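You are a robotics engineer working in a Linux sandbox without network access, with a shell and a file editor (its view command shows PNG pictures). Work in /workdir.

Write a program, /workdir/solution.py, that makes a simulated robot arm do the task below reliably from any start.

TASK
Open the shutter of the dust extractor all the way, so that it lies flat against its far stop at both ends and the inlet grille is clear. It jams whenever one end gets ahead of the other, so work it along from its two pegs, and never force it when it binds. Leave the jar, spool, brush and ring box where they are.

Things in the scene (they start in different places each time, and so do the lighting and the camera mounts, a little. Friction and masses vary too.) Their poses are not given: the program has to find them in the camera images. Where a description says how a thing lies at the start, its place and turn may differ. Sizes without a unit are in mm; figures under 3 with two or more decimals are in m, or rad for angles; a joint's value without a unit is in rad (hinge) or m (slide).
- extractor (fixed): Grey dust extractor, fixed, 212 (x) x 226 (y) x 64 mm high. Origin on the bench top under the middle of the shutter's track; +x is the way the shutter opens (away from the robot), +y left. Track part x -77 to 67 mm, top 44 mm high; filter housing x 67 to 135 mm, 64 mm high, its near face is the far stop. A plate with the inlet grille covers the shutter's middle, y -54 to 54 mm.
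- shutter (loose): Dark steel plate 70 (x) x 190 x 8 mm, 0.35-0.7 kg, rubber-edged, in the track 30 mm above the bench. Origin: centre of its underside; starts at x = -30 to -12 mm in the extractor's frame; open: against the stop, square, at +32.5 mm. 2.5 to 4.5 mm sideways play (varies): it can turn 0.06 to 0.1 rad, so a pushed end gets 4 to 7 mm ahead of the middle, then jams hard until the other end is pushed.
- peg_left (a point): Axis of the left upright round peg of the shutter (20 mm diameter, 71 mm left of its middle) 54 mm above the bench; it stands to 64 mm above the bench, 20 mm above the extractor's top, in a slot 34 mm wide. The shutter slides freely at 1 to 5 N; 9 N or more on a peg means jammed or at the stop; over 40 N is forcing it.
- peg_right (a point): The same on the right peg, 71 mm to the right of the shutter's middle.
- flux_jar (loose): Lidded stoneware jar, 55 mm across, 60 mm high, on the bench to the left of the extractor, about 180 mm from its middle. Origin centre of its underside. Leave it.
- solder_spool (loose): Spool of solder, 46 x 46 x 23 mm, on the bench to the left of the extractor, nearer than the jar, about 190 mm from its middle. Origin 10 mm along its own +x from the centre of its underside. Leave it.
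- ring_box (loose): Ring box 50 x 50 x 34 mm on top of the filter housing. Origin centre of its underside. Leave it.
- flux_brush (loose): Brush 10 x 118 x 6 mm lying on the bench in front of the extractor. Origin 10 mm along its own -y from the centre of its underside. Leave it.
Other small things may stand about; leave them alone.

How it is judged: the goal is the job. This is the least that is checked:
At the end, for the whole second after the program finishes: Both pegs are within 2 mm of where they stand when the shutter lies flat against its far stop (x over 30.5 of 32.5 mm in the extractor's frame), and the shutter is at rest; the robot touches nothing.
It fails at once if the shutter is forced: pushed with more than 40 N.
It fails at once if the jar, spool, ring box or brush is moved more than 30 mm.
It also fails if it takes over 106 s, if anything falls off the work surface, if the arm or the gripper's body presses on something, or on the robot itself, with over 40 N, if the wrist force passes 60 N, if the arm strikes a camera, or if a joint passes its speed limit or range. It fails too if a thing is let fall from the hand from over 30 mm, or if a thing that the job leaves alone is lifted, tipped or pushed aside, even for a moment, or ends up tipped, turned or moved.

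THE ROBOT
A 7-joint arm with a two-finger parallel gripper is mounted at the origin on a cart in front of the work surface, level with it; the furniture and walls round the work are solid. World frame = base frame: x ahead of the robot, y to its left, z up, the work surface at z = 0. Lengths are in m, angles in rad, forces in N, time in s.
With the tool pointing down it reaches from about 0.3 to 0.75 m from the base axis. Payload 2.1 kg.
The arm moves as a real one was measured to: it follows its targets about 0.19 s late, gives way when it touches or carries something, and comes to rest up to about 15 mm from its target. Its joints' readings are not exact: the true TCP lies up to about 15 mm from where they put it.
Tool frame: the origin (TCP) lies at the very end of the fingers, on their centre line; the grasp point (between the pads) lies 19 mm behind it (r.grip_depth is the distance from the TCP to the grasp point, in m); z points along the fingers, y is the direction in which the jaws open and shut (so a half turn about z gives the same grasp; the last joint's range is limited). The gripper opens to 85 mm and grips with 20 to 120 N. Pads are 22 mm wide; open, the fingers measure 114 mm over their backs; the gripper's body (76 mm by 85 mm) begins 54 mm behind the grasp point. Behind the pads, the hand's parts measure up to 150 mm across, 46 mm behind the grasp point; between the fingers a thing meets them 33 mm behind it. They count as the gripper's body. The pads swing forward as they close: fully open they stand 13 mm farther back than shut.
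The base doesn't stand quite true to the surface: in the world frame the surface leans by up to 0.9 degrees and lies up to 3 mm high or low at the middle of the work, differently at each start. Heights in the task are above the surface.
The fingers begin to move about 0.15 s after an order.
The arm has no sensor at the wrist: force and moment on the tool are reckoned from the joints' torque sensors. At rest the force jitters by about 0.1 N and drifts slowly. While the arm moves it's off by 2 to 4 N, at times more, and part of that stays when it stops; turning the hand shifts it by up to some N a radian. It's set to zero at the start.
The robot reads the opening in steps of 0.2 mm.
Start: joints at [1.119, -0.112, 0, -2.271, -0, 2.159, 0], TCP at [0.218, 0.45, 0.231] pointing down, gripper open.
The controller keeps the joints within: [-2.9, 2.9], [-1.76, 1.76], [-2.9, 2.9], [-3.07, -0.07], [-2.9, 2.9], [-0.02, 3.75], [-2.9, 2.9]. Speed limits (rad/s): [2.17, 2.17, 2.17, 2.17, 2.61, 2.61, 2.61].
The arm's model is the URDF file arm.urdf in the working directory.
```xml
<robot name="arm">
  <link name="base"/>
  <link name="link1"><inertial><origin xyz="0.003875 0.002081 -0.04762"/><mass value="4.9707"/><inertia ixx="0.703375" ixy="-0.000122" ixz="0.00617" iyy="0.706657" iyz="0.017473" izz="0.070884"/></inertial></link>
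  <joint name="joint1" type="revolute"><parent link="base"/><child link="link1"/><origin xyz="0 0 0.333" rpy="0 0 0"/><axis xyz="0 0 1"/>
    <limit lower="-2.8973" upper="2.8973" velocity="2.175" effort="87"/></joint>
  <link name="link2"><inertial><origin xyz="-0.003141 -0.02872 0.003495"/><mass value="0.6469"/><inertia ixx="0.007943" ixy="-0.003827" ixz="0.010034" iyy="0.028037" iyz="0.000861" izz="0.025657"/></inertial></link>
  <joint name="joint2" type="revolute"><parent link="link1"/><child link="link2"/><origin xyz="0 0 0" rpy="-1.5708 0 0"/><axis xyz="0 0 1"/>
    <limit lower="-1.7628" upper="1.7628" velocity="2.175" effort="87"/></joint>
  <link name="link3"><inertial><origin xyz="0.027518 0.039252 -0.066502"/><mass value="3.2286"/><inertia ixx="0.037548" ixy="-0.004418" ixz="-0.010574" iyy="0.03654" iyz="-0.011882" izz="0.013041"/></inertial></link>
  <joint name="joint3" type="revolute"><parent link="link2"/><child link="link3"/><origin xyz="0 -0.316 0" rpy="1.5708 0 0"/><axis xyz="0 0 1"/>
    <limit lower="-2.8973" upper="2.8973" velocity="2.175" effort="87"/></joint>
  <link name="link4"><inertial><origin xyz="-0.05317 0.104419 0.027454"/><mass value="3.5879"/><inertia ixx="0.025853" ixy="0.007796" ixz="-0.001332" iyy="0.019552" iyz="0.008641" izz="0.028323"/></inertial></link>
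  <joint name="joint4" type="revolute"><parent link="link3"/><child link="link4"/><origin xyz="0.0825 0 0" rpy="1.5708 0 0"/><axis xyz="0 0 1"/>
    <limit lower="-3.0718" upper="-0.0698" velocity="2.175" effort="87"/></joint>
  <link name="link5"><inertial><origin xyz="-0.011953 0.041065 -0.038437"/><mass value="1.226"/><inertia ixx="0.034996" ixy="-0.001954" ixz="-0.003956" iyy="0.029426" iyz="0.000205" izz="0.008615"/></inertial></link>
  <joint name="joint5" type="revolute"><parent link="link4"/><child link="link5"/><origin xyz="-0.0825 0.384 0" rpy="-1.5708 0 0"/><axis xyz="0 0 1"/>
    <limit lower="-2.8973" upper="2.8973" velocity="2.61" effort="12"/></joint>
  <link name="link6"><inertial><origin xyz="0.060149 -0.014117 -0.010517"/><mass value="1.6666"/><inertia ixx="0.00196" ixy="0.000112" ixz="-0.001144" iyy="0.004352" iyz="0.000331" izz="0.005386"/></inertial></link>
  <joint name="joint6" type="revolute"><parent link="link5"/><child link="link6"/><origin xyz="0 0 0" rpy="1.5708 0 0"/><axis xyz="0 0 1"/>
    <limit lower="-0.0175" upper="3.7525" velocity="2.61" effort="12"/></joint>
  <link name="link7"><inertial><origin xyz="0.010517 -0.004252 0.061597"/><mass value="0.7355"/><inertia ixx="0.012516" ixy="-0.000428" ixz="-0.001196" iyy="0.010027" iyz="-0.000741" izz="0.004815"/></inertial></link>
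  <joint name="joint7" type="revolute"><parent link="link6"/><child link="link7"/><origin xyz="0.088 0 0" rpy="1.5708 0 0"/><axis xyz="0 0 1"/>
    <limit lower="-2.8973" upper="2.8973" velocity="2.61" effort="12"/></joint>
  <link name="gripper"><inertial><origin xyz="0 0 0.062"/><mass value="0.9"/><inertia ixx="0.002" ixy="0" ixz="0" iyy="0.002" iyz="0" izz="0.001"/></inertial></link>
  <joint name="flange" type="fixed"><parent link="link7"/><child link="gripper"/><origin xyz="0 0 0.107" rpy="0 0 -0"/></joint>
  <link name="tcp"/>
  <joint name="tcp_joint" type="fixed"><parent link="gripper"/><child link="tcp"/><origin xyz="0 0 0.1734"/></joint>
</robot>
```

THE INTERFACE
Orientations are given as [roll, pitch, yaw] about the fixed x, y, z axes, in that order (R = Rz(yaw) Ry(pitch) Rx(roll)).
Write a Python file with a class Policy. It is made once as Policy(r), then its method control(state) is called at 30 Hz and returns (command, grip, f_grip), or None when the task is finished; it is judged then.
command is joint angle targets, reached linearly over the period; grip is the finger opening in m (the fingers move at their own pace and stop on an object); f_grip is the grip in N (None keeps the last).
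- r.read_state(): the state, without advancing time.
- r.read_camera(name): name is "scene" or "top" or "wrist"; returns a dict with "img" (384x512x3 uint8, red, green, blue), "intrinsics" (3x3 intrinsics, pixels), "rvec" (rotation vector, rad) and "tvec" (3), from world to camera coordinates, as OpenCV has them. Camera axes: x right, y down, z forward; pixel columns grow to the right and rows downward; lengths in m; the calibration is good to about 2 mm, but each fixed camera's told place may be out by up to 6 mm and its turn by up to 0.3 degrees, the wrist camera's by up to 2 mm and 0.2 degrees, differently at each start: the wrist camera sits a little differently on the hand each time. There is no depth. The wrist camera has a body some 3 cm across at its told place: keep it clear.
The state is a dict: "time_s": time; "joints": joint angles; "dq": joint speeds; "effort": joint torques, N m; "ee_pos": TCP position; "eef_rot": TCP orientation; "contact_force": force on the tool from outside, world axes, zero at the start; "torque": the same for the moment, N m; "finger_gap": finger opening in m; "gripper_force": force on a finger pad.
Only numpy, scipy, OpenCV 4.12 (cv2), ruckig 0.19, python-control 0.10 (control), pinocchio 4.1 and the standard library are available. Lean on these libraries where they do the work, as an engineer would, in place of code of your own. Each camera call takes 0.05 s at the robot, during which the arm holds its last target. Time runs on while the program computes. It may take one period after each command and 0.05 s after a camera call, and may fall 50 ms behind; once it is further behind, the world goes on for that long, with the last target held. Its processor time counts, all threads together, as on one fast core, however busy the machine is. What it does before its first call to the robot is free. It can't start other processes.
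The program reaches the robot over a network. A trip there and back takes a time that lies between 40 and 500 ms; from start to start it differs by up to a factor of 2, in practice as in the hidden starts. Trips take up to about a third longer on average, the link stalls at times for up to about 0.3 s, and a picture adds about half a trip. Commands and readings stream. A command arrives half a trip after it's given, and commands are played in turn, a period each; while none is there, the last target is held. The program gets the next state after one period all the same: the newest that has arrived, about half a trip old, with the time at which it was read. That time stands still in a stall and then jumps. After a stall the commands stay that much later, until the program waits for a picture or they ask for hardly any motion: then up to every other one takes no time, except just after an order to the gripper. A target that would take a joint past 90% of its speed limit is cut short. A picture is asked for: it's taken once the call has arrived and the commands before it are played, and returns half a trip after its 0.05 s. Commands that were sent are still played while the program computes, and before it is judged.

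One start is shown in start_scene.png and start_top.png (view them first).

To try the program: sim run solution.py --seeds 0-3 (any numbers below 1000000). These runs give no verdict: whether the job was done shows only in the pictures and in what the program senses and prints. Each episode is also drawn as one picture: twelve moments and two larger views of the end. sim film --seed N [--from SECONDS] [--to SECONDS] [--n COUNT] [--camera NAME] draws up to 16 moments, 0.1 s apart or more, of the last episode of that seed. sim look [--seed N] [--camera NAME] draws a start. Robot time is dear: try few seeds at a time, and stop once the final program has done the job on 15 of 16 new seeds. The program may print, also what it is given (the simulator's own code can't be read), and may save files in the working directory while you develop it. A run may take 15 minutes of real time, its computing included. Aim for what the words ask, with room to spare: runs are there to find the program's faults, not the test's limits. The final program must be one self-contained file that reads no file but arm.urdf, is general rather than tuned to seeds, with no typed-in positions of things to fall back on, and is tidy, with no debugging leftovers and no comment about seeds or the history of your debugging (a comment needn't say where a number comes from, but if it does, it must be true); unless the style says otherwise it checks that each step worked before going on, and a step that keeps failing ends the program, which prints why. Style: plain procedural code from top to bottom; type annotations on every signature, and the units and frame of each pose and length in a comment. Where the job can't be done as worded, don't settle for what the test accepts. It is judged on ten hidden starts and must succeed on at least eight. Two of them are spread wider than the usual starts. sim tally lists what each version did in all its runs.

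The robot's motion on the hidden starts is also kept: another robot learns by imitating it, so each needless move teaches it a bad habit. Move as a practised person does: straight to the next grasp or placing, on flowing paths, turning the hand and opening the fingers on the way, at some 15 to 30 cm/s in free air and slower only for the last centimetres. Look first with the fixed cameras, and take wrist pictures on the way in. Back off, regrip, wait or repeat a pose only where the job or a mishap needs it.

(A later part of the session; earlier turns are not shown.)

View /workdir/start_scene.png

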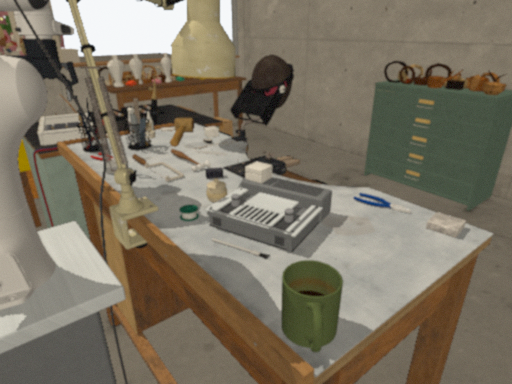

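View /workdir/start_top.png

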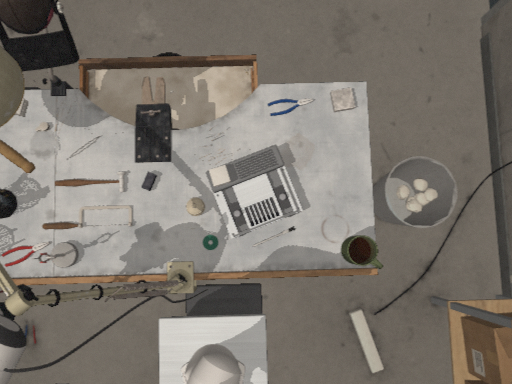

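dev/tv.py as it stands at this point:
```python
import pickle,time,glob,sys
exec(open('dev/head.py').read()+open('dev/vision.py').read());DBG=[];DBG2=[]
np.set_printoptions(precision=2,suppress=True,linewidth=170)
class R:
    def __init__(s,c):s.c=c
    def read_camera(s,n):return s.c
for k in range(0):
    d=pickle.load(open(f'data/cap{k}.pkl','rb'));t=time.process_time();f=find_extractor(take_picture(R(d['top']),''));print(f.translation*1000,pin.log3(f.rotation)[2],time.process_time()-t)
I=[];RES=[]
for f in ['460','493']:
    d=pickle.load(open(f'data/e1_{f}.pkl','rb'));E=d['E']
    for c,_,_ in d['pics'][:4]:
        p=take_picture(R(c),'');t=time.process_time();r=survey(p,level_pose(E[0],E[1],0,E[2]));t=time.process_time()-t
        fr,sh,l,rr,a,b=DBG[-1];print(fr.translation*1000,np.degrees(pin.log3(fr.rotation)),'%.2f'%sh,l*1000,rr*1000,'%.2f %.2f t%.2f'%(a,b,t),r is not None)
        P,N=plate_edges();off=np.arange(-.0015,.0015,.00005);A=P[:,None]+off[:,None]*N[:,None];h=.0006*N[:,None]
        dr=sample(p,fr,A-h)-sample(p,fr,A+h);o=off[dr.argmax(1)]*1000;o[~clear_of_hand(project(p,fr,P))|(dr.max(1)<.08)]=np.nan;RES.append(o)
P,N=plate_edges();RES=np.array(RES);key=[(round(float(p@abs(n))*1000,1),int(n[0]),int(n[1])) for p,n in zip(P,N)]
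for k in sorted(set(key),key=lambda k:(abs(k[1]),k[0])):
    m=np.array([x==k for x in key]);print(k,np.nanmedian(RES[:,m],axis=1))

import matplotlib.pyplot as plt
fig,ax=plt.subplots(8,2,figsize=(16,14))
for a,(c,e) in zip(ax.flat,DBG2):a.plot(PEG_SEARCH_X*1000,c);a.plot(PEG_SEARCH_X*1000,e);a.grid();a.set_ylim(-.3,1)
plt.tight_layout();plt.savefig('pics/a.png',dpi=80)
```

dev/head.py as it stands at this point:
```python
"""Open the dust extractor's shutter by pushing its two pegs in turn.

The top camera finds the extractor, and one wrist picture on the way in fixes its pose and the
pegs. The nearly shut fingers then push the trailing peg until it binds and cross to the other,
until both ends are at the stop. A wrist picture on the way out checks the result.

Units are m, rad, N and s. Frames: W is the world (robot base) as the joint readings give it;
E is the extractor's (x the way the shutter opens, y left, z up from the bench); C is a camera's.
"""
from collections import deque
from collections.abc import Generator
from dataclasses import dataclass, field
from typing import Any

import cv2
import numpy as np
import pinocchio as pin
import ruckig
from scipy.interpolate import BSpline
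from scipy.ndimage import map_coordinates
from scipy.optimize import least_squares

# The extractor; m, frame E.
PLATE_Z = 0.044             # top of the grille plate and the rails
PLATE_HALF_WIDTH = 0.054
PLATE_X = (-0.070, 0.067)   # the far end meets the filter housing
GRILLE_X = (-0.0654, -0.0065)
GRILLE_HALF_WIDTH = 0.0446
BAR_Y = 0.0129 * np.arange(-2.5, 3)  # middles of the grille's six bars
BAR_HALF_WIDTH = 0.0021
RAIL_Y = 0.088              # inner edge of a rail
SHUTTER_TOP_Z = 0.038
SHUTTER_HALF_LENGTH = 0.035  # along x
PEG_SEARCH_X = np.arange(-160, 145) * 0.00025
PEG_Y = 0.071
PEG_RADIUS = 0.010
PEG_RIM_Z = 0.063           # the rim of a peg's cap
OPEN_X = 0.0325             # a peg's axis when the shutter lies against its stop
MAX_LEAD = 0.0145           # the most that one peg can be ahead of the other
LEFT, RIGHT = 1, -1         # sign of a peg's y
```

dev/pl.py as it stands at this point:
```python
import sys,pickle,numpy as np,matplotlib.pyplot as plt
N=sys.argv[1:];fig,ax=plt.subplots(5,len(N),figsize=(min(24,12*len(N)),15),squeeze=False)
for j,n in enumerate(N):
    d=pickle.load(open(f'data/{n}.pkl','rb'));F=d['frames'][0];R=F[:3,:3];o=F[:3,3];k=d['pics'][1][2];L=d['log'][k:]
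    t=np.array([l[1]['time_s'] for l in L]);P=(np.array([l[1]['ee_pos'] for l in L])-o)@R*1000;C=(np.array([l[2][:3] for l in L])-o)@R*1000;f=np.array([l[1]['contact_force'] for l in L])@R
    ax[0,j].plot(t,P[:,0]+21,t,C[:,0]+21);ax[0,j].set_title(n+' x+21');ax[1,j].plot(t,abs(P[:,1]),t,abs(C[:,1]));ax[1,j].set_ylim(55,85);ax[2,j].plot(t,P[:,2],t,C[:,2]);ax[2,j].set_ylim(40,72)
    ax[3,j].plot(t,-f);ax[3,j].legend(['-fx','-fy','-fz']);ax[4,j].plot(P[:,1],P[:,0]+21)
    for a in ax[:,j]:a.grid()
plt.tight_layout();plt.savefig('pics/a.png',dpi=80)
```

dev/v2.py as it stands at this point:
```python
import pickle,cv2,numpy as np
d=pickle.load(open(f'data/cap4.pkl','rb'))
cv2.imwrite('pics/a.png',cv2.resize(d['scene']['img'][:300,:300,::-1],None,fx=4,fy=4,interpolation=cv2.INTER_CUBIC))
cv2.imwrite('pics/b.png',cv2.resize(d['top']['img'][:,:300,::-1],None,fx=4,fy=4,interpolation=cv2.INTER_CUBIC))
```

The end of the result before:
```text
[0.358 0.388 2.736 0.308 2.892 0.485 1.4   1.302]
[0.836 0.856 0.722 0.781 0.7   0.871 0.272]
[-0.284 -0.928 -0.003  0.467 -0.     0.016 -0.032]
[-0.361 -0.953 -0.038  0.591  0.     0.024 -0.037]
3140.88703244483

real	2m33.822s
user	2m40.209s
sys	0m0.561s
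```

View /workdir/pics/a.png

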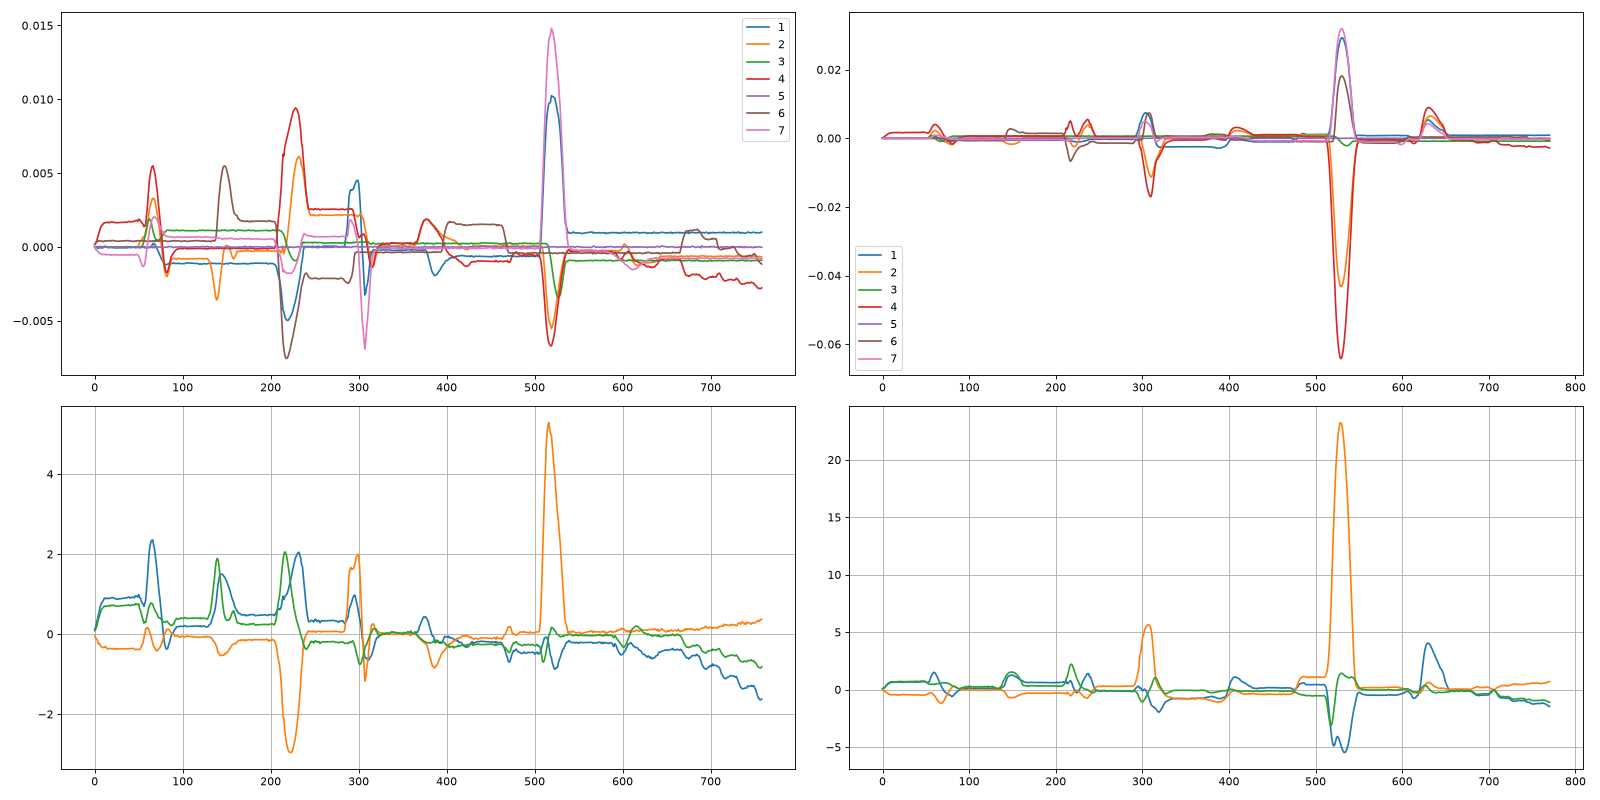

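```bash
cd /workdir; python3 - <<'E'
h=open('dev/head.py').read()
h=h[:h.index('# The extractor;')]+'''# The extractor; m, frame E.
PLATE_Z = 0.044                      # top of the grille plate and the rails
PLATE_X = (-0.0695, 0.0675)          # the far end meets the filter housing
PLATE_HALF_WIDTH = 0.054
GRILLE_X = (-0.0649, -0.0060)
GRILLE_HALF_WIDTH = 0.0446
BAR_Y = 0.0129 * np.arange(-2.5, 3)  # middles of the grille's six bars
BAR_HALF_WIDTH = 0.0021
RAIL_Y = 0.088                       # inner edge of a rail
SHUTTER_TOP_Z = 0.038
SHUTTER_HALF_LENGTH = 0.035          # along x
PEG_Y = 0.071
PEG_RIM_Z = 0.063                    # the rim of a peg's cap
PEG_SEARCH_X = np.arange(-168, 145) * 0.00025  # the whole of a peg's travel
OPEN_X = 0.0325                      # a peg's axis when the shutter lies against its stop
OPEN_TOLERANCE = 0.0012              # a peg seen this near to OPEN_X is at the stop
MAX_LEAD = 0.0145                    # the most that one peg can be ahead of the other
LEFT, RIGHT = 1, -1                  # sign of a peg's y

# Where the TCP goes; m, frame E unless noted.
FIRST_LOOK = (-0.030, 0.0, 0.140)
LAST_LOOK = (0.020, 0.0, 0.115)
PUSH_Z = 0.052                       # between the plate and the top of the pegs
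CROSS_Z = 0.058
PEG_AHEAD = 0.022                    # from the TCP to the axis of the peg it pushes
STANDOFF = 0.005                     # left between fingers and peg when a stroke begins
TUCK = ((-0.08, 0.17, 0.32), (0.33, -0.04, 0.33))  # frame W; bend the way in round the bench lamp

# Speeds and forces.
PERIOD = 1 / 30                      # s
TRAVEL_SPEED = 0.30                  # m/s
CROSS_SPEED = 0.25                   # m/s
PUSH_SPEED = 0.035                   # m/s
FINGER_GAP = 0.004                   # m; widens the pushing face and leaves a notch for the peg
GRIP_FORCE = 20.0                    # N
BIND_FORCE = 9.0                     # N; a peg that stands still under this is jammed or at the stop
FREEING_FORCE = 20.0                 # N; the most that a trailing peg gets, to undo a jam
ALARM_FORCE = 32.0                   # N
MAX_STROKES = 14                     # between two looks
MAX_ROUNDS = 3                       # of strokes, each followed by a look

# The arm's servo, fitted to logged motion: springs and dampers at the joints and at the TCP.
JOINT_STIFFNESS = np.diag([56.0, 42.0, 70.0, 35.0, 49.0, 35.0, 14.0])    # N m/rad
JOINT_DAMPING = np.diag([5.2, 7.8, 6.5, 6.5, 3.9, 2.6, 1.3])             # N m s/rad
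TCP_STIFFNESS = np.diag([274.0] * 3 + [3.1] * 3)                         # N/m, N m/rad
TCP_DAMPING = np.diag([29.0] * 3 + [0.5] * 3)                            # N s/m, N m s/rad
JOINT_FRICTION = np.array([0.84, 0.86, 0.72, 0.78, 0.70, 0.87, 0.27])    # N m
JOINT_BIAS = np.array([-0.32, -0.94, 0.0, 0.53, 0.0, 0.0, -0.03])        # N m
SMOOTHING = 11.0                                                         # rad/s
'''
open('dev/head.py','w').write(h)
E
cat > dev/motion.py <<'E'

# ---------------------------------------------------------------- moving

Commands = Generator[np.ndarray, None, None]  # joint targets (rad), one each period


@dataclass
class Arm:
    """The robot, its newest state, and the motion that is being asked of it."""
    robot: Any
    model: pin.Model
    data: pin.Data
    state: dict[str, Any]
    pose: np.ndarray     # asked of the TCP, pointing down: x, y, z (m) and yaw (rad), frame W
    goal: np.ndarray     # the joints that give that pose; rad
    joints: np.ndarray   # those joints, smoothed; rad
    rates: np.ndarray = field(default_factory=lambda: np.zeros(7))  # of the smoothed joints; rad/s
    drag: np.ndarray = field(default_factory=lambda: np.zeros(7))   # share of each joint's friction, -1 to 1
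    speed: float = 0.0   # along the path where the last move ended; m/s


def aim(arm: Arm, pose: np.ndarray) -> np.ndarray:
    """The next joint targets (rad) for a TCP pose: x, y, z (m) and yaw (rad), frame W."""
    tcp, free = arm.model.getFrameId("tcp"), [0, 1, 3, 4, 5, 6]  # joint 3 stays at zero
    rotation = pin.rpy.rpyToMatrix(np.pi, 0.0, pose[3])
    for _ in range(3):
        jacobian = pin.computeFrameJacobian(arm.model, arm.data, arm.goal, tcp, pin.LOCAL_WORLD_ALIGNED)
        reached = arm.data.oMf[tcp]
        error = np.r_[pose[:3] - reached.translation, pin.log3(rotation @ reached.rotation.T)]
        arm.goal[free] += np.linalg.solve(jacobian[:, free], error)
    arm.pose = pose

    acceleration = (SMOOTHING ** 2 * (arm.goal - arm.joints - PERIOD * arm.rates)
                    - 2 * SMOOTHING * arm.rates) / (1 + SMOOTHING * PERIOD)
    arm.rates += acceleration * PERIOD
    arm.joints += arm.rates * PERIOD
    arm.drag = np.clip(arm.drag + arm.rates * PERIOD / 0.003, -1.0, 1.0)

    # The servo is soft: set its targets off by as much as it needs to make the motion's torque.
    stiffness = JOINT_STIFFNESS + jacobian.T @ TCP_STIFFNESS @ jacobian
    damping = JOINT_DAMPING + jacobian.T @ TCP_DAMPING @ jacobian
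    torque = (pin.crba(arm.model, arm.data, arm.joints) @ acceleration + damping @ arm.rates
              + JOINT_FRICTION * arm.drag + JOINT_BIAS)
    return arm.joints + np.linalg.solve(stiffness, torque)


def hand_pose(frame: pin.SE3, x: float, y: float, z: float) -> np.ndarray:
    """The TCP's x, y, z (m) and yaw (rad) in W when it is at x, y, z (m) in E, square to E."""
    return np.r_[frame.act(np.array([x, y, z])), pin.rpy.matrixToRpy(frame.rotation)[2]]


def check_force(arm: Arm) -> None:
    """Give up if the hand is pressing hard on anything."""
    force = np.linalg.norm(arm.state["contact_force"])
    if force > ALARM_FORCE:
        raise Failure(f"the hand met a force of {force:.0f} N")


def glide(arm: Arm, guides: list[np.ndarray], top_speed: float, end_speed: float = 0.0,
          guarded: bool = True) -> Commands:
    """Move on one smooth curve, drawn towards each guide pose and ending on the last.

    Poses are x, y, z (m) and yaw (rad) of the TCP in W; speeds are in m/s.
    """
    poses = np.array([arm.pose, *guides])
    degree = min(3, len(guides))
    knots = np.r_[np.zeros(degree), np.linspace(0, 1, len(poses) - degree + 1), np.ones(degree)]
    curve, places = BSpline(knots, poses, degree), np.linspace(0, 1, 1000)
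    lengths = np.r_[0, np.cumsum(np.linalg.norm(np.diff(curve(places)[:, :3], axis=0), axis=1))]

    request, timing = ruckig.InputParameter(1), ruckig.Trajectory(1)
    request.current_velocity, request.target_velocity = [arm.speed], [end_speed]
    request.target_position = [lengths[-1]]
    request.max_velocity, request.max_acceleration, request.max_jerk = [top_speed], [0.7], [6.0]
    ruckig.Ruckig(1).calculate(request, timing)
    for time in np.linspace(0, timing.duration, int(np.ceil(timing.duration / PERIOD)) + 1)[1:]:
        if guarded:
            check_force(arm)
        yield aim(arm, curve(np.interp(timing.at_time(time)[0][0], lengths, places)))
    arm.speed = end_speed


def settle(arm: Arm) -> Commands:
    """Let the smoothed motion run out to the pose last asked for."""
    while abs(arm.rates).max() > 0.05:
        yield aim(arm, arm.pose)


# ---------------------------------------------------------------- the job

def look(arm: Arm, guess: pin.SE3, place: tuple[float, float, float]
         ) -> Generator[np.ndarray, None, tuple[pin.SE3, dict[int, float]]]:
    """Survey from place (TCP; m, frame E), where the hand is: E in W, and the pegs' x (m, E)."""
    x, y, z = place
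    for shift in (0.0, 0.02, -0.02):
        if shift:  # the last picture was in doubt; from here the hand's shadow falls elsewhere
            yield from glide(arm, [hand_pose(guess, x + 0.01, y + shift, z + 0.02)], CROSS_SPEED)
        yield from settle(arm)
        seen = survey(take_picture(arm.robot, "wrist"), guess)
        if seen is not None:
            return seen
    raise Failure("the wrist camera can't make out the grille and the pegs")


def push(arm: Arm, frame: pin.SE3, side: int, other_x: float) -> Generator[np.ndarray, None, float | None]:
    """Push a peg until it binds: its x then, or None if the fingers went past it.

    other_x is where the other peg stands; both are in m, frame E.
    """
    target_x = frame.actInv(arm.pose[:3])[0]
    past_x = min(other_x + MAX_LEAD, OPEN_X) + 0.008
    idle: deque[float] = deque(maxlen=30)  # force readings from before the touch; N
    track: deque[tuple[float, float]] = deque(maxlen=6)  # time (s) and the peg's x (m, E)
    reach = 0.026  # how far the target may run ahead of the hand, which caps the force; m
    arm.tag = 'push'
    while True:
        check_force(arm)
        x, y, _ = frame.actInv(np.asarray(arm.state["ee_pos"]))
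        force = -float(frame.rotation[:, 0] @ arm.state["contact_force"])
        peg_x = x + PEG_AHEAD
        if not track or arm.state["time_s"] > track[-1][0]:
            track.append((arm.state["time_s"], peg_x))
        if len(idle) < 14:
            idle.append(force)
        else:
            force -= float(np.median(idle))
            (then, x_then), (now, x_now) = track[0], track[-1]
            still = len(track) == track.maxlen and abs(x_now - x_then) < 0.012 * (now - then)
            if still and force > (FREEING_FORCE if peg_x < other_x - 0.004 else BIND_FORCE):
                arm.speed = 0.0
                arm.tag = ''
                print(f'  {side} x {peg_x*1000:.1f} y {y*1000:.1f} z {_*1000:.1f} f {force:.1f} base {np.median(idle):.1f} lead {(target_x-x)*1000:.0f} t {now:.1f}')
                return peg_x
            if peg_x > past_x:
                arm.speed = 0.0
                return None
            if still and target_x >= x + reach - 0.001:
                reach += 0.015 * PERIOD
            if reach > 0.060:
                raise Failure("the hand does not advance, though no peg resists it")
        target_x = max(target_x, min(target_x + PUSH_SPEED * PERIOD, x + reach))
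        yield aim(arm, hand_pose(frame, target_x, side * PEG_Y, PUSH_Z))


def work_along(arm: Arm, frame: pin.SE3, pegs: dict[int, float]) -> Commands:
    """From above, push the pegs (x in m, frame E) in turn until both are home; end at LAST_LOOK."""
    pegs = dict(pegs)
    side = min(pegs, key=pegs.__getitem__)
    x, y = pegs[side] - PEG_AHEAD - STANDOFF, side * PEG_Y
    yield from glide(arm, [hand_pose(frame, x - 0.008, y, 0.100), hand_pose(frame, x - 0.008, y, PUSH_Z),
                           hand_pose(frame, x, y, PUSH_Z)], CROSS_SPEED, PUSH_SPEED)
    idle_strokes = 0
    for stroke in range(1, MAX_STROKES + 1):
        reached = yield from push(arm, frame, side, pegs[-side])
        x, y = frame.actInv(np.asarray(arm.state["ee_pos"]))[0], side * PEG_Y
        if reached is None:
            break
        gain, pegs[side] = reached - pegs[side], reached
        # The first end to reach the stop gets there askew and a little short. The shutter is
        # flat once a stroke finds its peg all but home, with the other one home too.
        if gain < 0.005 and min(pegs.values()) > OPEN_X - 0.006:
            break
        idle_strokes = idle_strokes + 1 if gain < 0.002 else 0
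        if idle_strokes == 2 or stroke == MAX_STROKES:
            break
        # A jammed peg yields a little, so the other may lie further back than MAX_LEAD says.
        next_x = max(reached - MAX_LEAD - 0.003, pegs[-side] - 0.004) - PEG_AHEAD - STANDOFF
        yield from glide(arm, [hand_pose(frame, x, y, PUSH_Z),
                               hand_pose(frame, x - 0.010, y, PUSH_Z),
                               hand_pose(frame, next_x - 0.005, 0.7 * y, CROSS_Z),
                               hand_pose(frame, next_x - 0.008, -0.7 * y, CROSS_Z),
                               hand_pose(frame, next_x - 0.008, -y, PUSH_Z),
                               hand_pose(frame, next_x, -y, PUSH_Z)], CROSS_SPEED, PUSH_SPEED)
        side = -side
    yield from glide(arm, [hand_pose(frame, x, y, PUSH_Z), hand_pose(frame, x - 0.012, y, PUSH_Z),
                           hand_pose(frame, x - 0.012, 0.9 * y, 0.085), hand_pose(frame, *LAST_LOOK)], CROSS_SPEED)


def open_shutter(arm: Arm) -> Commands:
    """The whole job."""
    frame = find_extractor(take_picture(arm.robot, "top"))
    above = hand_pose(frame, *FIRST_LOOK)
    yield from glide(arm, [np.r_[TUCK[0], arm.pose[3]], np.r_[TUCK[1], 0.3 * arm.pose[3] + 0.7 * above[3]], above],
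                     TRAVEL_SPEED)
    frame, pegs = yield from look(arm, frame, FIRST_LOOK)
    for _ in range(MAX_ROUNDS):
        yield from work_along(arm, frame, pegs)
        frame, pegs = yield from look(arm, frame, LAST_LOOK)
        where = f"pegs at {pegs[LEFT] * 1000:.1f} and {pegs[RIGHT] * 1000:.1f} of {OPEN_X * 1000:.1f} mm"
        if min(pegs.values()) > OPEN_X - OPEN_TOLERANCE:
            print(f"The shutter is open: {where}.")
            return
    raise Failure(f"the shutter won't open further: {where}")


def run(arm: Arm) -> Commands:
    """Do the job; if it fails, say why and take the hand away."""
    try:
        yield from open_shutter(arm)
    except Failure as reason:
        print(f"Stopped: {reason}.")
        here = np.r_[arm.state["ee_pos"], arm.pose[3]]  # m and rad, frame W
        arm.speed = 0.0
        if here[2] < LAST_LOOK[2]:
            yield from glide(arm, [here, here, here + [0.0, 0.0, 0.05, 0.0]], CROSS_SPEED, guarded=False)
        else:
            yield from glide(arm, [here], CROSS_SPEED, guarded=False)
        yield from settle(arm)


class Policy:
    """Hands the job's commands to the robot, one each period."""

    def __init__(self, r: Any) -> None:
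        model = pin.buildModelFromUrdf("arm.urdf")
        state = r.read_state()
        joints = np.array(state["joints"], float)  # rad
        pose = np.r_[state["ee_pos"], state["eef_rot"][2]]  # m and rad, frame W
        self.arm = Arm(r, model, model.createData(), state, pose, joints.copy(), joints)
        self.commands = run(self.arm)

    def control(self, state: dict[str, Any]) -> tuple[np.ndarray, float, float] | None:
        """Joint targets (rad), finger opening (m) and grip (N); None once the job has ended."""
        self.arm.state = state
        command = next(self.commands, None)
        return None if command is None else (command, FINGER_GAP, GRIP_FORCE)
E
python3 -c "
import pinocchio as pin,numpy as np
m=pin.buildModelFromUrdf('arm.urdf');M=pin.crba(m,m.createData(),np.ones(7));print(abs(M-M.T).max())"
cat dev/head.py dev/vision.py dev/motion.py dev/wrap.py > dev/run.py; sim run dev/run.py --seeds 0-2
```

```text
0.0
seed 0: ran (24.55 s, 0.07 s of it while the program computed)
  peaks (forces smoothed over 0.04 s; joint_speed as a share of its limit): {'wrist_N': 14.14, 'joint_speed': 0.68}
  printed:
      1 x 1.6 y 71.4 z 53.3 f 9.5 base -1.7 lead 29 t 7.3
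      -1 x 11.8 y -72.7 z 53.0 f 9.0 base -1.4 lead 28 t 10.4
      1 x 26.1 y 71.7 z 53.9 f 9.8 base -1.7 lead 28 t 13.3
      -1 x 30.7 y -72.3 z 52.8 f 10.1 base -0.9 lead 29 t 16.3
      1 x 33.6 y 70.5 z 53.2 f 9.2 base -1.2 lead 30 t 18.9
      -1 x 31.4 y -71.7 z 52.4 f 9.2 base -1.6 lead 28 t 21.3
    The shutter is open: pegs at 31.5 and 32.0 of 32.5 mm.
    log r05084
      survey share 0.99 L -15.25 R -12.00 ev 0.71 0.76 [ 491.1 -320.7    4.6] [-0.91  1.23 12.38]
      survey share 0.96 L 31.50 R 32.00 ev 0.42 0.76 [ 492.4 -320.1    4.8] [-0.52 -0.09 12.44]
seed 1: ran (34.43 s)
  peaks (forces smoothed over 0.04 s; joint_speed as a share of its limit): {'wrist_N': 14.71, 'joint_speed': 0.66}
  printed:
      -1 x -18.2 y -71.6 z 53.5 f 9.2 base 3.1 lead 28 t 6.7
      1 x -4.8 y 70.6 z 52.7 f 9.9 base 2.8 lead 30 t 9.8
      -1 x 4.7 y -70.9 z 52.5 f 10.1 base 2.6 lead 29 t 12.8
      1 x 18.4 y 70.4 z 52.7 f 9.6 base 2.7 lead 29 t 15.7
      -1 x 28.7 y -71.1 z 52.4 f 9.4 base 2.8 lead 31 t 18.9
      1 x 32.1 y 70.9 z 52.5 f 9.7 base 2.4 lead 29 t 21.7
      -1 x 30.8 y -69.8 z 52.4 f 9.2 base 2.7 lead 29 t 24.1
      1 x 32.7 y 69.7 z 54.4 f 9.2 base 2.3 lead 28 t 27.7
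      -1 x 31.0 y -69.1 z 54.5 f 9.9 base 2.7 lead 29 t 31.3
    The shutter is open: pegs at 31.5 and 31.5 of 32.5 mm.
    log r13878
      survey share 1.00 L -29.50 R -31.25 ev 0.61 0.65 [ 470.8 -185.8    4.6] [-0.91  0.29 -7.63]
      survey share 1.00 L 30.75 R 31.25 ev 0.36 0.48 [ 470.4 -186.4    3.3] [-1.    0.49 -7.59]
      survey share 1.00 L 31.75 R 31.00 ev 0.47 0.46 [ 470.5 -186.1    3.5] [-0.93  0.54 -7.62]
      survey share 1.00 L 31.50 R 31.50 ev 0.44 0.49 [ 470.3 -186.3    3.4] [-1.01  0.47 -7.58]
seed 2: ran (41.03 s)
  peaks (forces smoothed over 0.04 s; joint_speed as a share of its limit): {'wrist_N': 15.42, 'joint_speed': 0.62}
  printed:
      -1 x -11.0 y -72.1 z 53.5 f 9.3 base 1.0 lead 29 t 7.0
      1 x -0.3 y 70.2 z 52.8 f 9.4 base 0.7 lead 31 t 10.2
      -1 x 6.2 y -70.9 z 52.6 f 9.1 base 1.2 lead 34 t 13.2
      1 x 17.6 y 70.5 z 52.8 f 9.2 base 0.6 lead 33 t 16.5
      -1 x 24.7 y -70.9 z 52.6 f 9.3 base 1.0 lead 33 t 19.9
      1 x 31.3 y 70.8 z 52.7 f 9.0 base 0.7 lead 33 t 22.9
      -1 x 30.2 y -71.6 z 52.5 f 9.1 base 0.8 lead 30 t 25.7
      1 x 31.9 y 69.6 z 52.6 f 9.3 base 1.2 lead 32 t 28.3
      1 x 31.6 y 70.0 z 53.6 f 9.5 base 0.4 lead 31 t 32.5
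      1 x 31.8 y 70.0 z 54.0 f 9.7 base 0.4 lead 27 t 36.4
    Stopped: the shutter won't open further: pegs at 31.0 and 31.8 of 32.5 mm.
    log r42112
      survey share 1.00 L -18.75 R -19.25 ev 0.72 0.81 [ 559.8 -122.4    3.1] [-0.14 -0.06  3.78]
      survey share 0.95 L 30.75 R 31.25 ev 0.46 0.47 [ 559.4 -122.6    3. ] [-0.5   0.6   3.74]
      survey share 0.97 L 31.25 R 31.50 ev 0.44 0.48 [ 559.6 -122.7    2.6] [-0.68  0.32  3.8 ]
      survey share 0.97 L 31.00 R 31.75 ev 0.44 0.46 [ 559.6 -122.7    2.7] [-0.74  0.25  3.77]
seed 0 drawn, picture: /workdir/pics/film_15_0.png
seed 1 drawn, picture: /workdir/pics/film_15_1.png
seed 2 drawn, picture: /workdir/pics/film_15_2.png
3 run
```

```bash
cd /workdir; python3 dev/pl.py r05084 r42112; cat > dev/fin.py <<'E'
import pickle,sys,matplotlib.pyplot as plt
exec(open('dev/head.py').read()+open('dev/vision.py').read());DBG=[];DBG2=[]
class R:
    def __init__(s,c):s.c=c
    def read_camera(s,n):return s.c
N=sys.argv[1:];fig,ax=plt.subplots(len(N),4,figsize=(24,4*len(N)),squeeze=False)
for j,n in enumerate(N):
    d=pickle.load(open(f'data/{n}.pkl','rb'));p=take_picture(R(d['pics'][-1][1]),'');fr=pin.SE3(d['frames'][-1])
    for k,side in enumerate((1,-1)):
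        v=plan_view(p,fr*level_pose(-.015,side*.071-.025,.038,0),.0001,(950,500));ax[j,2*k].imshow(v,cmap='gray',extent=(-15,80,side*71+25,side*71-25))
        for x in(-2.5,67.5):ax[j,2*k].axvline(x,color='r',lw=.6)
        peg_evidence(p,fr,side);c,e=DBG2[-1];a=ax[j,2*k+1];a.plot(PEG_SEARCH_X*1000,c,PEG_SEARCH_X*1000,e);a.set_xlim(25,36);a.grid()
plt.tight_layout();plt.savefig('pics/b.png',dpi=80)
E
python3 dev/fin.py r05084 r13878 r42112
```

View /workdir/pics/a.png

View /workdir/pics/b.png

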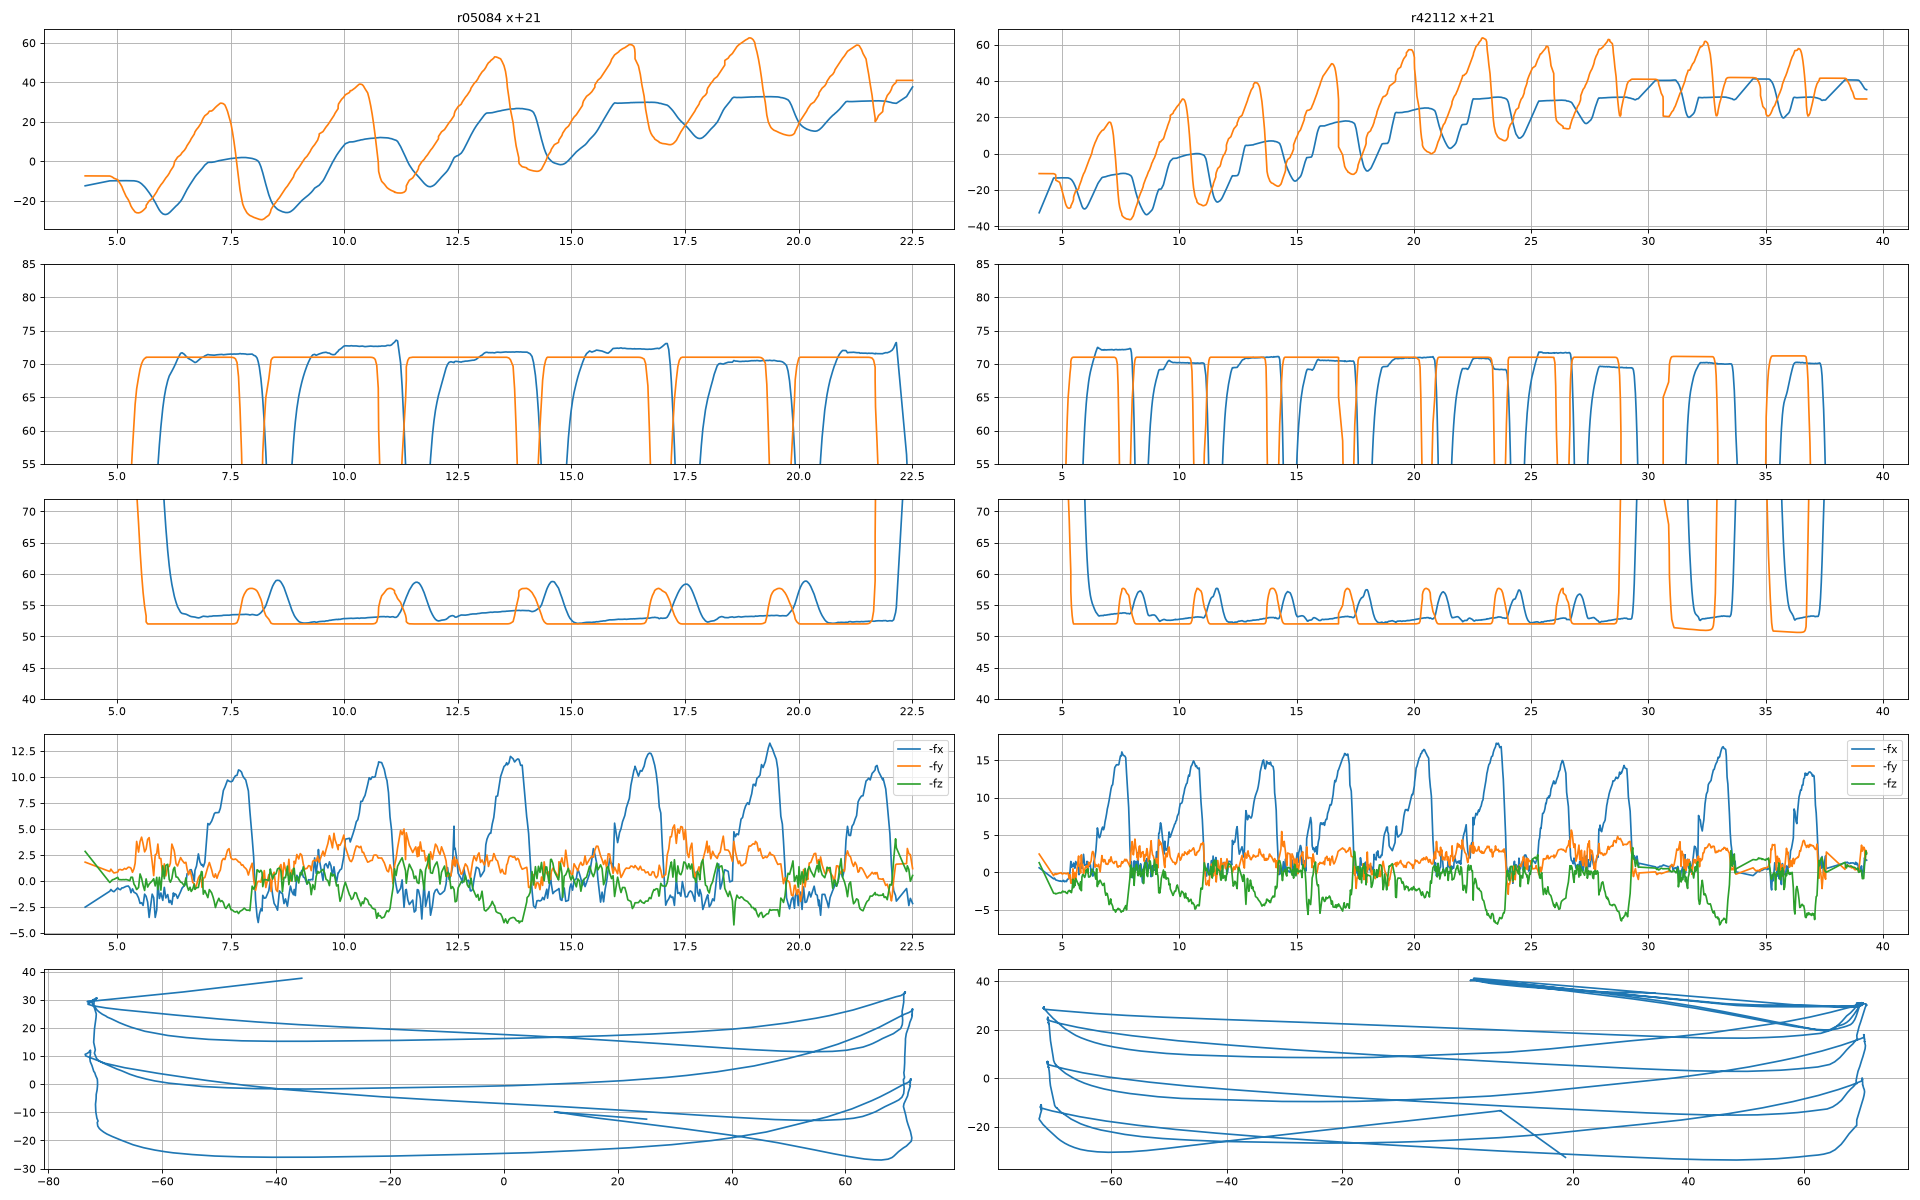

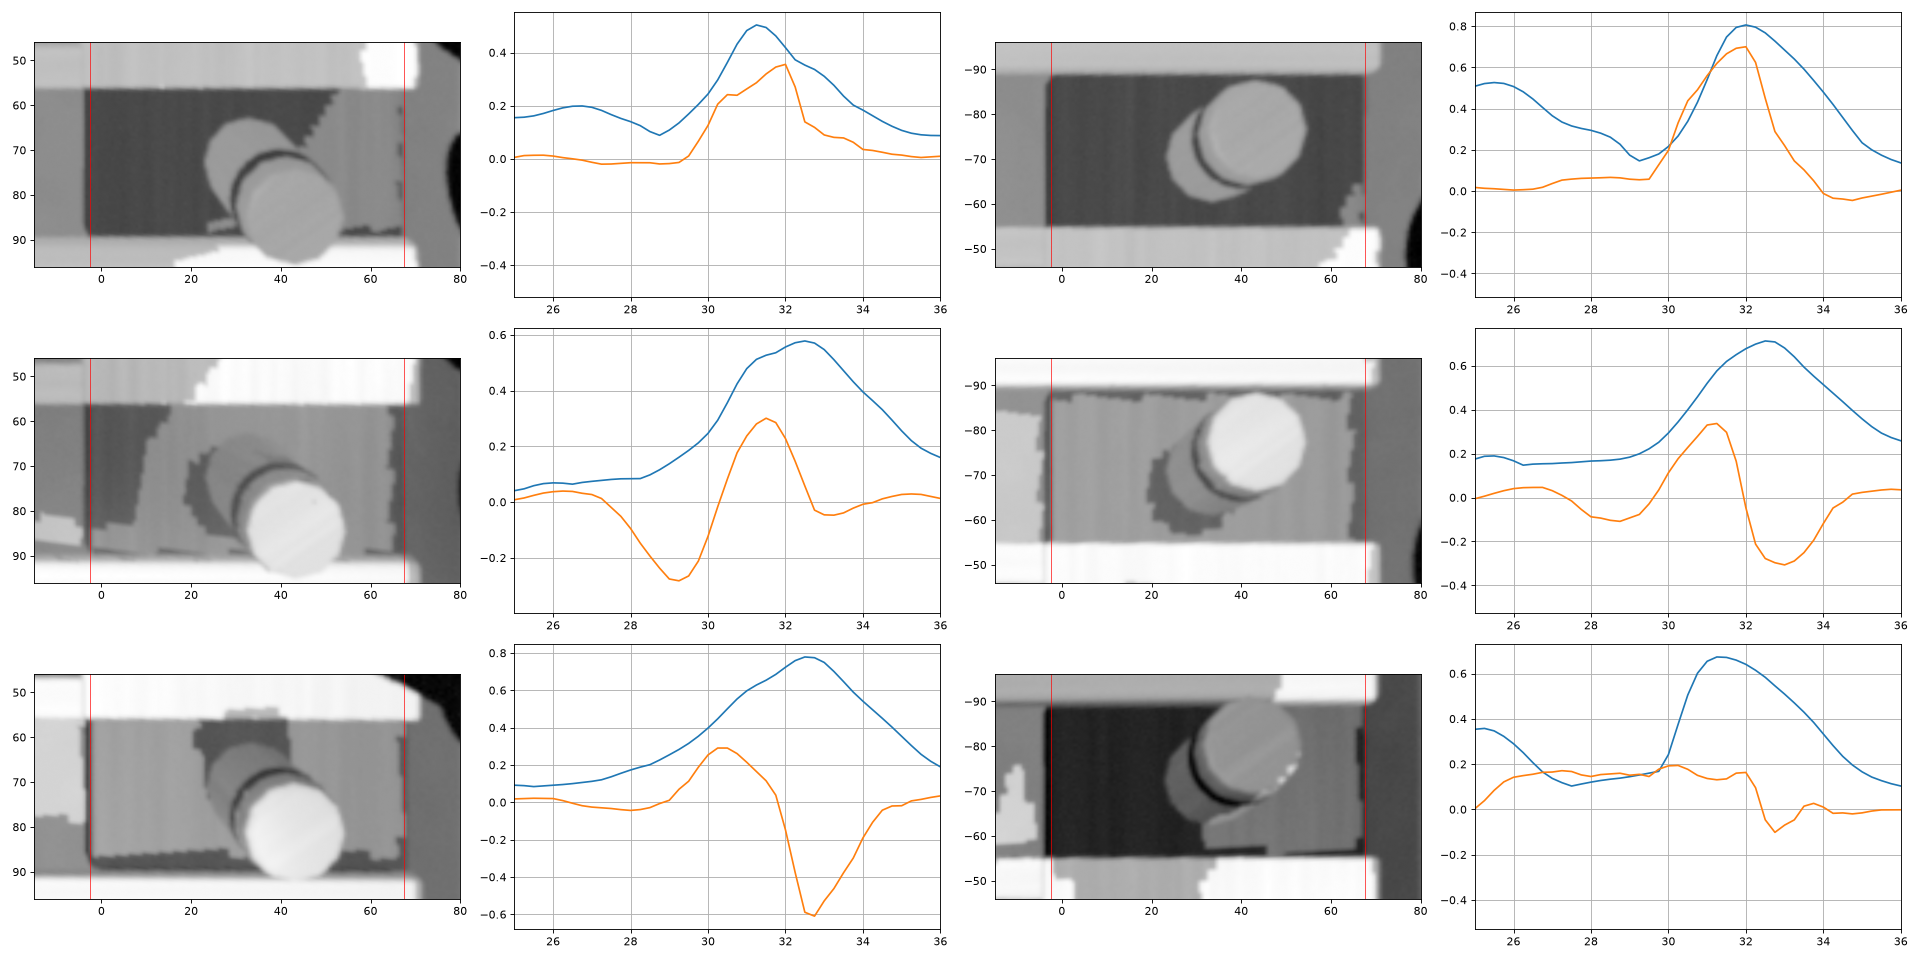

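```bash
cd /workdir; cat > dev/cap2.py <<'E'
import pickle,sys,matplotlib.pyplot as plt
exec(open('dev/head.py').read()+open('dev/vision.py').read());DBG=[];DBG2=[]
class R:
    def __init__(s,c):s.c=c
    def read_camera(s,n):return s.c
L=[]
for n in ['r05084','r13878','r42112']:
    d=pickle.load(open(f'data/{n}.pkl','rb'))
    for k in(1,-1): L.append((d['pics'][k][1],pin.SE3(d['frames'][0])))
fig,ax=plt.subplots(4,6,figsize=(24,16))
for j,(c,g) in enumerate(L):
    p=take_picture(R(c),'');fr,pegs=survey(p,g);cam=(p.world*fr).inverse().translation;print(cam.round(3))
    for k,side in enumerate((1,-1)):
        x=pegs[side];v=plan_view(p,fr*level_pose(x-.02,side*.071-.02,.064,0),.0001,(400,400));a=ax[k,j];a.imshow(v,cmap='gray',extent=(x*1e3-20,x*1e3+20,side*71+20,side*71-20))
        ph=np.linspace(-np.pi,np.pi,72);r=np.arange(.008,.0135,.00005);N=np.c_[np.cos(ph),np.sin(ph),0*ph];c0=np.array([x,side*.071,.064])
        for it in range(3):
            A=c0+r[:,None]*N[:,None];dr=sample(p,fr,A-.0004*N[:,None])-sample(p,fr,A+.0004*N[:,None]);E=c0+r[dr.argmax(1),None]*N
            w=(c0-cam)[:2];w/=np.linalg.norm(w);far=(N[:,:2]@w>-.05)&(dr.max(1)>.1)
            f=least_squares(lambda u:np.linalg.norm(E[far,:2]*1e3-u[:2],axis=1)-u[2],[*(c0[:2]*1e3),10],loss='cauchy',f_scale=.2);c0[:2]=f.x[:2]/1e3
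        a.plot(E[:,0]*1e3,E[:,1]*1e3,'r.',ms=3);a.set_title(str(f.x.round(2)))
        s=N[:,:2]@(c0-cam)[:2]/(cam[2]-.064);ax[2+k,j].scatter(s,np.linalg.norm(E-c0,axis=1)*1e3,c=dr.max(1));ax[2+k,j].grid()
plt.tight_layout();plt.savefig('pics/b.png',dpi=80)
E
python3 dev/cap2.py
```

View /workdir/pics/b.png

```text
[-0.1   -0.005  0.278]
[-0.047 -0.022  0.252]
[-0.111  0.001  0.28 ]
[-0.048 -0.021  0.253]
[-0.1   -0.005  0.282]
[-0.048 -0.01   0.257]
```

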